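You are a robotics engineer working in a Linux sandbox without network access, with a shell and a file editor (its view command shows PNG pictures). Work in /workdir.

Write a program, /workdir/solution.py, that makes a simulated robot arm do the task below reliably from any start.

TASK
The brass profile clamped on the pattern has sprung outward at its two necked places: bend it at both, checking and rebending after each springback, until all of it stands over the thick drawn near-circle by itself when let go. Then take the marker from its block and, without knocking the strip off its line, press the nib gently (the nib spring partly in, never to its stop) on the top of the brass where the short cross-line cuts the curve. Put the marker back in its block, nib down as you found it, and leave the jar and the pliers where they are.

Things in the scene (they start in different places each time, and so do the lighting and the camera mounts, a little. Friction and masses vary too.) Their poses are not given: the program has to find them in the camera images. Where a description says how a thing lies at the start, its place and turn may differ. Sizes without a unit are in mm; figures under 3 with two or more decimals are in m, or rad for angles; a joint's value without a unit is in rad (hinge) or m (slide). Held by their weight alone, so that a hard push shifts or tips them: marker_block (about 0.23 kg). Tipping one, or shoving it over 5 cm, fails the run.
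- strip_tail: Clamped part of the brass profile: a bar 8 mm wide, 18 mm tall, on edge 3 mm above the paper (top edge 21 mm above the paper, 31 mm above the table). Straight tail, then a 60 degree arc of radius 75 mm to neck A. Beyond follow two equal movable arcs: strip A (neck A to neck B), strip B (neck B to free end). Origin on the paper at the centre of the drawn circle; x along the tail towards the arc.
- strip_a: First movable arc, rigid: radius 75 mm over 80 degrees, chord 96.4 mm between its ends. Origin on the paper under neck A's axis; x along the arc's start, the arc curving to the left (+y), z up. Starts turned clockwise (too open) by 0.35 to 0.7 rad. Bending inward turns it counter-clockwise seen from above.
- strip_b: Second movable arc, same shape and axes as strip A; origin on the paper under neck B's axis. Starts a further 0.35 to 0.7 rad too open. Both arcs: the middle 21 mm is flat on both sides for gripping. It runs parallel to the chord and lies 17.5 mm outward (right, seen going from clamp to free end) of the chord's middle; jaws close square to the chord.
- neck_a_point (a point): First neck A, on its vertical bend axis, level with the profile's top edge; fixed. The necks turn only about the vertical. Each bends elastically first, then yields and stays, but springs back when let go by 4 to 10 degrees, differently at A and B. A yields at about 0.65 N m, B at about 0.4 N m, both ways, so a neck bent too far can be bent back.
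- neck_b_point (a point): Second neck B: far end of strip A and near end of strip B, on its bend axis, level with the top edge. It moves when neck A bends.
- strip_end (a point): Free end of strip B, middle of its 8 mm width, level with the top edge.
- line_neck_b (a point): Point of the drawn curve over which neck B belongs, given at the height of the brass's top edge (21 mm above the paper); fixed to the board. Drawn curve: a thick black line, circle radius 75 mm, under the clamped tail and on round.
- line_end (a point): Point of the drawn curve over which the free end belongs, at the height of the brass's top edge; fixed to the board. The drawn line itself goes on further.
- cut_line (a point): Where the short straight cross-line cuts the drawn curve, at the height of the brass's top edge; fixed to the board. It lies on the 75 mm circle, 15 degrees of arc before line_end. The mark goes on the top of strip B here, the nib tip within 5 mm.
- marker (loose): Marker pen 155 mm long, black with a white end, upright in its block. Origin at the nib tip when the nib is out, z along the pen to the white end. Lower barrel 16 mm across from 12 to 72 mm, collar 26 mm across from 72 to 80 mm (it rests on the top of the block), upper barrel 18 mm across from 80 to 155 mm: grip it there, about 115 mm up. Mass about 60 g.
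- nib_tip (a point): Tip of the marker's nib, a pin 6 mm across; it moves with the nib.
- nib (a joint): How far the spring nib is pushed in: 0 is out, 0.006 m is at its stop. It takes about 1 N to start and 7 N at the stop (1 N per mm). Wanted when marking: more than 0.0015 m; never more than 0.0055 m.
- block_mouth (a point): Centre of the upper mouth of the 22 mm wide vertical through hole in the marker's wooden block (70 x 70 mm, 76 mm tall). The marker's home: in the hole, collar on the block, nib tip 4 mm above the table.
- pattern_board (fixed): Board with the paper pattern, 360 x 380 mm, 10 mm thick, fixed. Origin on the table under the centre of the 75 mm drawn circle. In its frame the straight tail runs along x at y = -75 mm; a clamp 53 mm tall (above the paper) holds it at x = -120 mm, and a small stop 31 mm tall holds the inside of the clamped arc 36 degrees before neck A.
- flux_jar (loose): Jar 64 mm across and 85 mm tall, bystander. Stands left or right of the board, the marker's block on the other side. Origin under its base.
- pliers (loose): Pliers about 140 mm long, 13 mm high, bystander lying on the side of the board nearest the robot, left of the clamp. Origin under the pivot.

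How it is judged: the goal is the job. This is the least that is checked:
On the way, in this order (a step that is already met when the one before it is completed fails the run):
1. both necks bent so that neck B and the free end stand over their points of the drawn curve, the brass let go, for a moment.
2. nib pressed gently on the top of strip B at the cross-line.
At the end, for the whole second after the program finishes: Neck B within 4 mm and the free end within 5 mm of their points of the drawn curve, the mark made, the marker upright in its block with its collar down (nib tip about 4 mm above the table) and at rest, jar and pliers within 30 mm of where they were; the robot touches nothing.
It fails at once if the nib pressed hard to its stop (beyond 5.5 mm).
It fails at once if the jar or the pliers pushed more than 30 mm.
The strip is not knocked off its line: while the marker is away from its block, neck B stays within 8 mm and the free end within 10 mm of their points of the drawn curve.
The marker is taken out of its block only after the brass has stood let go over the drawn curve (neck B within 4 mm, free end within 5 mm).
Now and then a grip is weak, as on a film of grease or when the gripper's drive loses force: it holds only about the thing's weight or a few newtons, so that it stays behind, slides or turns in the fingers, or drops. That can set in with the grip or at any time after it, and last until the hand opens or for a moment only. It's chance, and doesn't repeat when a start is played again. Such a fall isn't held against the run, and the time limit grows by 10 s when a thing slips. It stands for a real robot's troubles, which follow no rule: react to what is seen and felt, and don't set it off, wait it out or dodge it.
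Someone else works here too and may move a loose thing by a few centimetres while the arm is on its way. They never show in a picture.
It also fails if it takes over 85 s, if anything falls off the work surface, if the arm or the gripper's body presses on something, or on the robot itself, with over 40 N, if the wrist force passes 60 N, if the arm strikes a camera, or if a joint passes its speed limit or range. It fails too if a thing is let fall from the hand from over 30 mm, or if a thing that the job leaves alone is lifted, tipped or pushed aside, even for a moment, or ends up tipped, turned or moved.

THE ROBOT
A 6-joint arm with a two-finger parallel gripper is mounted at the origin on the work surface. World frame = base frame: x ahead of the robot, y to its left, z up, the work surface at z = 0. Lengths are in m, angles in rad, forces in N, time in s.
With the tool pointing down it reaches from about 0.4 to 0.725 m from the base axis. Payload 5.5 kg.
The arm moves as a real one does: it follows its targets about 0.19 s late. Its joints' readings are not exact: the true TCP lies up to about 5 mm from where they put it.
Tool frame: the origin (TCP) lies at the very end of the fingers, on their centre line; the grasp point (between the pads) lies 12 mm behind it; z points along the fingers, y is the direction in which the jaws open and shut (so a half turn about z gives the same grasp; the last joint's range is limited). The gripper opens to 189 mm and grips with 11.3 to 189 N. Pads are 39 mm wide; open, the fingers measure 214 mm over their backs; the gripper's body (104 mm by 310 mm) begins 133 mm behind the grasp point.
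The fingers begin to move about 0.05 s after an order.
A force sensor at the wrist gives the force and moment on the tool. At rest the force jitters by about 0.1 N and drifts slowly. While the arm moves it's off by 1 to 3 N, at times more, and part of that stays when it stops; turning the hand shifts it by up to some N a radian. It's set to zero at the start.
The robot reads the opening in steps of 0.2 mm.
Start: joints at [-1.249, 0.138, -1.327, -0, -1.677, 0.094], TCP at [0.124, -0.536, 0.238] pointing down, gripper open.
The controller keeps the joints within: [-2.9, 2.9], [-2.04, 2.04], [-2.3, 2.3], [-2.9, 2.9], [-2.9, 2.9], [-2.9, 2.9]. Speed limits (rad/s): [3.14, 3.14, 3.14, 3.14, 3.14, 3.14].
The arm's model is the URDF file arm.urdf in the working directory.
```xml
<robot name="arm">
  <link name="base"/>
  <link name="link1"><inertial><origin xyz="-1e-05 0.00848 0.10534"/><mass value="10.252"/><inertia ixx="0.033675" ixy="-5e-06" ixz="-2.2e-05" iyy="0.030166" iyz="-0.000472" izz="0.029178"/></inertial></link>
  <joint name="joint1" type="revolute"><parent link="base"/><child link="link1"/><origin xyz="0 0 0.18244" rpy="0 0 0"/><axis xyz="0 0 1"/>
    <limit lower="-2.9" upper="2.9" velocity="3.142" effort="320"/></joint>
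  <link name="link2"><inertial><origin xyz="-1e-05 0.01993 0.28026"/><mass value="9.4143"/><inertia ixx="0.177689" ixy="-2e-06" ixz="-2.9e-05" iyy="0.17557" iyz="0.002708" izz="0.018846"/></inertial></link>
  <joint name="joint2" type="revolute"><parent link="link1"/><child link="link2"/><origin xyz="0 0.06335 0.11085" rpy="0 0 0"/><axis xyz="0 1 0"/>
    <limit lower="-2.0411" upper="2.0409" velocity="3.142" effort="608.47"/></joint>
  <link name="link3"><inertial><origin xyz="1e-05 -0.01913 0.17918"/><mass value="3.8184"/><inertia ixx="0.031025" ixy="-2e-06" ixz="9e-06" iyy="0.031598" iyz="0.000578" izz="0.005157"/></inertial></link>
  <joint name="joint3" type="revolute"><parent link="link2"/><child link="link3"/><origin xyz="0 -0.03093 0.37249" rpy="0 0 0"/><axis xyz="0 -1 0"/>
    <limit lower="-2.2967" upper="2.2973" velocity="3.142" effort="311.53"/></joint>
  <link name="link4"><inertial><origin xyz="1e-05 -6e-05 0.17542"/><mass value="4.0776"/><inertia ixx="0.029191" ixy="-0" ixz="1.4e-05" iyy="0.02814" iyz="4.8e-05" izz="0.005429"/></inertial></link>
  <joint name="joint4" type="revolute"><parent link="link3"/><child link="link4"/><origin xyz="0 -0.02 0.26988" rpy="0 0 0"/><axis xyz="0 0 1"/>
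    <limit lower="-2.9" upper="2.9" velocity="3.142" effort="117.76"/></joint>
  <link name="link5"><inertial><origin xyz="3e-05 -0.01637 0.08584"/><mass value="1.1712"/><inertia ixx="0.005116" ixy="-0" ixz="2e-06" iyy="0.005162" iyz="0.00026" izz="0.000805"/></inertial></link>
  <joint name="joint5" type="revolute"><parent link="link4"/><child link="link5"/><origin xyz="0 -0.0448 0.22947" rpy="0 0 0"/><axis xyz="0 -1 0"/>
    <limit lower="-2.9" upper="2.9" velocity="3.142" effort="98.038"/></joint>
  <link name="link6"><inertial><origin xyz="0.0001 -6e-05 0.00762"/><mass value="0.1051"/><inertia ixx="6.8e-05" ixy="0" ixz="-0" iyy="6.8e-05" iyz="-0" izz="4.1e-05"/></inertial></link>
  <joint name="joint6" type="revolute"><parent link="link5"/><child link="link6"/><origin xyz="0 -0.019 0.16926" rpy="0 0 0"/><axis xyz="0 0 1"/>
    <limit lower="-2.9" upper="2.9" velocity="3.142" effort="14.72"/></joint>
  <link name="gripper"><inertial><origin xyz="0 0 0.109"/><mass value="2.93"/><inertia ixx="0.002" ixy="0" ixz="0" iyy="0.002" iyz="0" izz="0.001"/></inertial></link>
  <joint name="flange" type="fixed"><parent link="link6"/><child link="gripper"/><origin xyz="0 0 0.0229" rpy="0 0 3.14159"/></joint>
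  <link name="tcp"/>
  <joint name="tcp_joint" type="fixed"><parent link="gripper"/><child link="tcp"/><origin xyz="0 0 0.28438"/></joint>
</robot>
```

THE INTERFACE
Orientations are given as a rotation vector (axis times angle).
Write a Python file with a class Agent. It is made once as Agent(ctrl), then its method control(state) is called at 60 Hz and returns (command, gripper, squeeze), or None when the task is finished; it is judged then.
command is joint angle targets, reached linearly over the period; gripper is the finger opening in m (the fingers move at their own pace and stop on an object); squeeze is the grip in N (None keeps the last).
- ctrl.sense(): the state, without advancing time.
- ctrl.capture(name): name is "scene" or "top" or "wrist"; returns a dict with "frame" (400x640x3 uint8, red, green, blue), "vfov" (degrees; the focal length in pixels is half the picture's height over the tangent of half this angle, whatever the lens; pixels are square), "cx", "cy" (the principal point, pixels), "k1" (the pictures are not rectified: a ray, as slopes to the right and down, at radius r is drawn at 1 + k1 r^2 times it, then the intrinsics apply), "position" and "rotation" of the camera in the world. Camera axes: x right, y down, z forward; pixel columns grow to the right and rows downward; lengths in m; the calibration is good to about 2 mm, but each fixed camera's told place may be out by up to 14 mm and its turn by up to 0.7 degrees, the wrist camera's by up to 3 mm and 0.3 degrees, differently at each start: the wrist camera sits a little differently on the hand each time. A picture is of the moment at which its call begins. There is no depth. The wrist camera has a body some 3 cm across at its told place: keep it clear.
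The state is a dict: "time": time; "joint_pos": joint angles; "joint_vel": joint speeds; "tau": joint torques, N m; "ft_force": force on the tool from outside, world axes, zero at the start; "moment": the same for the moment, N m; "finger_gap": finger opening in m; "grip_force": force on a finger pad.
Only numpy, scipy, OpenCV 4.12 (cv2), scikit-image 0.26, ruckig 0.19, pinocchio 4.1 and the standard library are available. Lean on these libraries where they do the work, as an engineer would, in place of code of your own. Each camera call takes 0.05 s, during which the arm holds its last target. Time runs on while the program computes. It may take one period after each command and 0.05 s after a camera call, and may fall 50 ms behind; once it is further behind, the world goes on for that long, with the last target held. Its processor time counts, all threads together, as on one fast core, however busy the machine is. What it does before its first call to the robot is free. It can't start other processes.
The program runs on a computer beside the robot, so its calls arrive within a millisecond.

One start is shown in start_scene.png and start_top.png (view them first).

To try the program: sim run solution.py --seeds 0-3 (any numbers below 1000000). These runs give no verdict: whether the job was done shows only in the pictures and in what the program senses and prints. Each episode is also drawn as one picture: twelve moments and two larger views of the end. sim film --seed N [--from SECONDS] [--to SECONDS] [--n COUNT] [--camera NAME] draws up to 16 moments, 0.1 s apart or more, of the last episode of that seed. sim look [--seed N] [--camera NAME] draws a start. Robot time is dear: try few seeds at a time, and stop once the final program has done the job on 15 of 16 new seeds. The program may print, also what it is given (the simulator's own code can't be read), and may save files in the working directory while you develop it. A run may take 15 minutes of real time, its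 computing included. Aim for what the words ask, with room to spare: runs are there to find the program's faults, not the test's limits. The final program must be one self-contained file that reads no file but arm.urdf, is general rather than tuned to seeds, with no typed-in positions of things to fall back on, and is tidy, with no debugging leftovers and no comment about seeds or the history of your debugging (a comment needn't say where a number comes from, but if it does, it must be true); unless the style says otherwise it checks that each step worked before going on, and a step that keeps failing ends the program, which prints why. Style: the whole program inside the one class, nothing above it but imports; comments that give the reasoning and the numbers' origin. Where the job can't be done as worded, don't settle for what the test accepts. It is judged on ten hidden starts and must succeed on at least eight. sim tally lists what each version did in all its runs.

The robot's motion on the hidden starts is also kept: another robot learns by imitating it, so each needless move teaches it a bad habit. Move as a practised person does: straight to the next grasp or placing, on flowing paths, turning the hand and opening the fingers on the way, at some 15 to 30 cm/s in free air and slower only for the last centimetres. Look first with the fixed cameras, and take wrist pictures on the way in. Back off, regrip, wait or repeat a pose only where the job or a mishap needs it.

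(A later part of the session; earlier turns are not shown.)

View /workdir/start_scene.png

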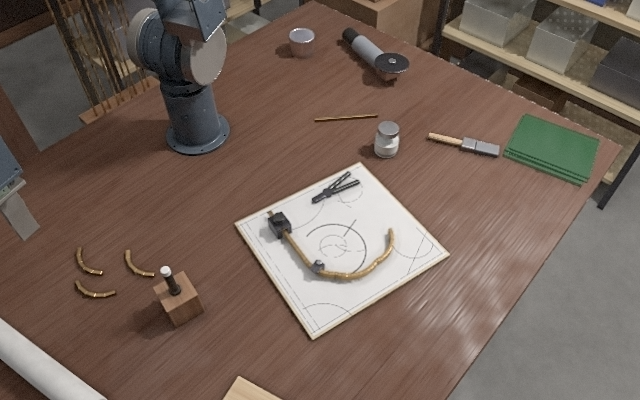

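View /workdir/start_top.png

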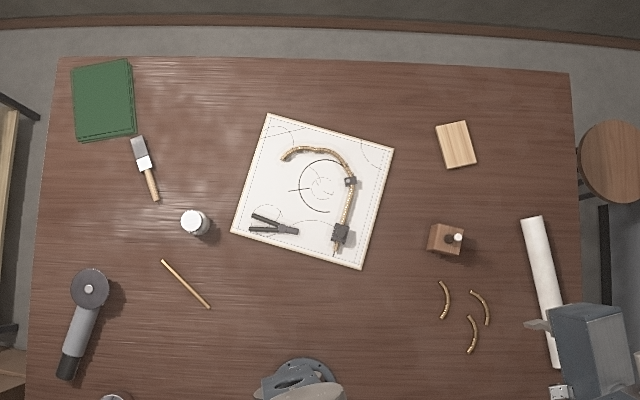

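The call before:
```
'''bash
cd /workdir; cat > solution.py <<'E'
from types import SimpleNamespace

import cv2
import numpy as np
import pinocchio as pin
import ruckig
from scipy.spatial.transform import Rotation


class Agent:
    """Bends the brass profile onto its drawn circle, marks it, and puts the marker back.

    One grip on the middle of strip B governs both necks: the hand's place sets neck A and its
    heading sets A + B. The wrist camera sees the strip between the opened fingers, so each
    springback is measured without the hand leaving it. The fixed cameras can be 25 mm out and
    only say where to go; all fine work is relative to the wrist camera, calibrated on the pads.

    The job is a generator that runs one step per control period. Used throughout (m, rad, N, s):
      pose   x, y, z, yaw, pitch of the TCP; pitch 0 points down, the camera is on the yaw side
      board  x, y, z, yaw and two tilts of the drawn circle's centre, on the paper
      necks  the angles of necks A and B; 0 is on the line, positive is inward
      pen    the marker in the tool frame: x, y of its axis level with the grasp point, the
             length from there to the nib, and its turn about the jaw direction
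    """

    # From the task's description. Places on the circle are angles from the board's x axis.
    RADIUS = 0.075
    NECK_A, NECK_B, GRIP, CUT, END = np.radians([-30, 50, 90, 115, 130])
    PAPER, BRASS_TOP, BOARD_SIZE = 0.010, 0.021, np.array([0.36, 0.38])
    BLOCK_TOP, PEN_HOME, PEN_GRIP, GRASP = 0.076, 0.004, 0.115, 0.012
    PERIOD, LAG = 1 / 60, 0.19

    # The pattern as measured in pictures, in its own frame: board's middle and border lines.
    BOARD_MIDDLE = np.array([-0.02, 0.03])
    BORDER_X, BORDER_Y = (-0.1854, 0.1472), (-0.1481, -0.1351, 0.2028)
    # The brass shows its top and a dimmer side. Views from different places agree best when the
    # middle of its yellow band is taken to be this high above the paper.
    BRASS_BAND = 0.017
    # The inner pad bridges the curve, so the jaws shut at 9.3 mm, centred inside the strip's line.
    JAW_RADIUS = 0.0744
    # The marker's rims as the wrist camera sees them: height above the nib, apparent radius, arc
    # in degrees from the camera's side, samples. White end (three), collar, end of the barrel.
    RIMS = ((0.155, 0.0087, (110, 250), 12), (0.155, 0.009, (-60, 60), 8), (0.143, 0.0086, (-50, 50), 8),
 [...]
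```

View /workdir/pics/a.png

```text
1406 (array([ 0.4884, -0.0267,  0.0339]), array([ 0.0086, -0.9824,  0.1867])) [np.float32(0.42), np.float32(0.6)] 0.5936147570610046
   in block None 0.0
  [plan_pick_up 74 ms]
   plan (array([ 0.4881,  0.0013,  0.0225, -1.5621, -0.7114]), np.float64(-2.470971303684892))
9040 (array([0.5453, 0.0164, 0.0323]), array([-0.2241, -0.9506, -0.2149])) [np.float32(0.48), np.float32(0.66)] 0.592860758304596
   in block None 0.005265794
  [plan_pick_up 64 ms]
   plan (array([ 0.5507,  0.0397,  0.0315, -1.8023, -0.307 ]), np.float64(-2.655776651398296))
2377 (array([0.4461, 0.1795, 0.0237]), array([ 0.4437, -0.8948,  0.0499])) [np.float32(0.38), np.float32(0.55)] 0.5966827273368835
   in block None 0.0044687977
  [plan_pick_up 87 ms]
   plan (array([ 0.4341,  0.2038,  0.0161, -1.1105, -0.5736]), np.float64(-1.181161674557457))
4547 (array([0.4267, 0.172 , 0.0237]), array([-0.0963,  0.9941,  0.0499])) [np.float32(0.49), np.float32(0.35)] 0.5566896200180054
   in block None 0.010770313
  [plan_pick_up 78 ms]
   plan (array([ 0.4293,  0.1451,  0.0161,  1.6673, -0.5736]), np.float64(2.673133764913434))
0201 None [np.float32(0.1), np.float32(0.02)] 0.1965121626853943
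   in block [0.4559 0.3522] 0.7608302
3590 (array([0.5831, 0.4411, 0.0132]), array([-0.9565, -0.2873,  0.0499])) [np.float32(0.32), np.float32(0.33)] 0.39877980947494507
   in block [0.5156 0.2936] 0.3262452
  [plan_pick_up 46 ms]
   plan None
```

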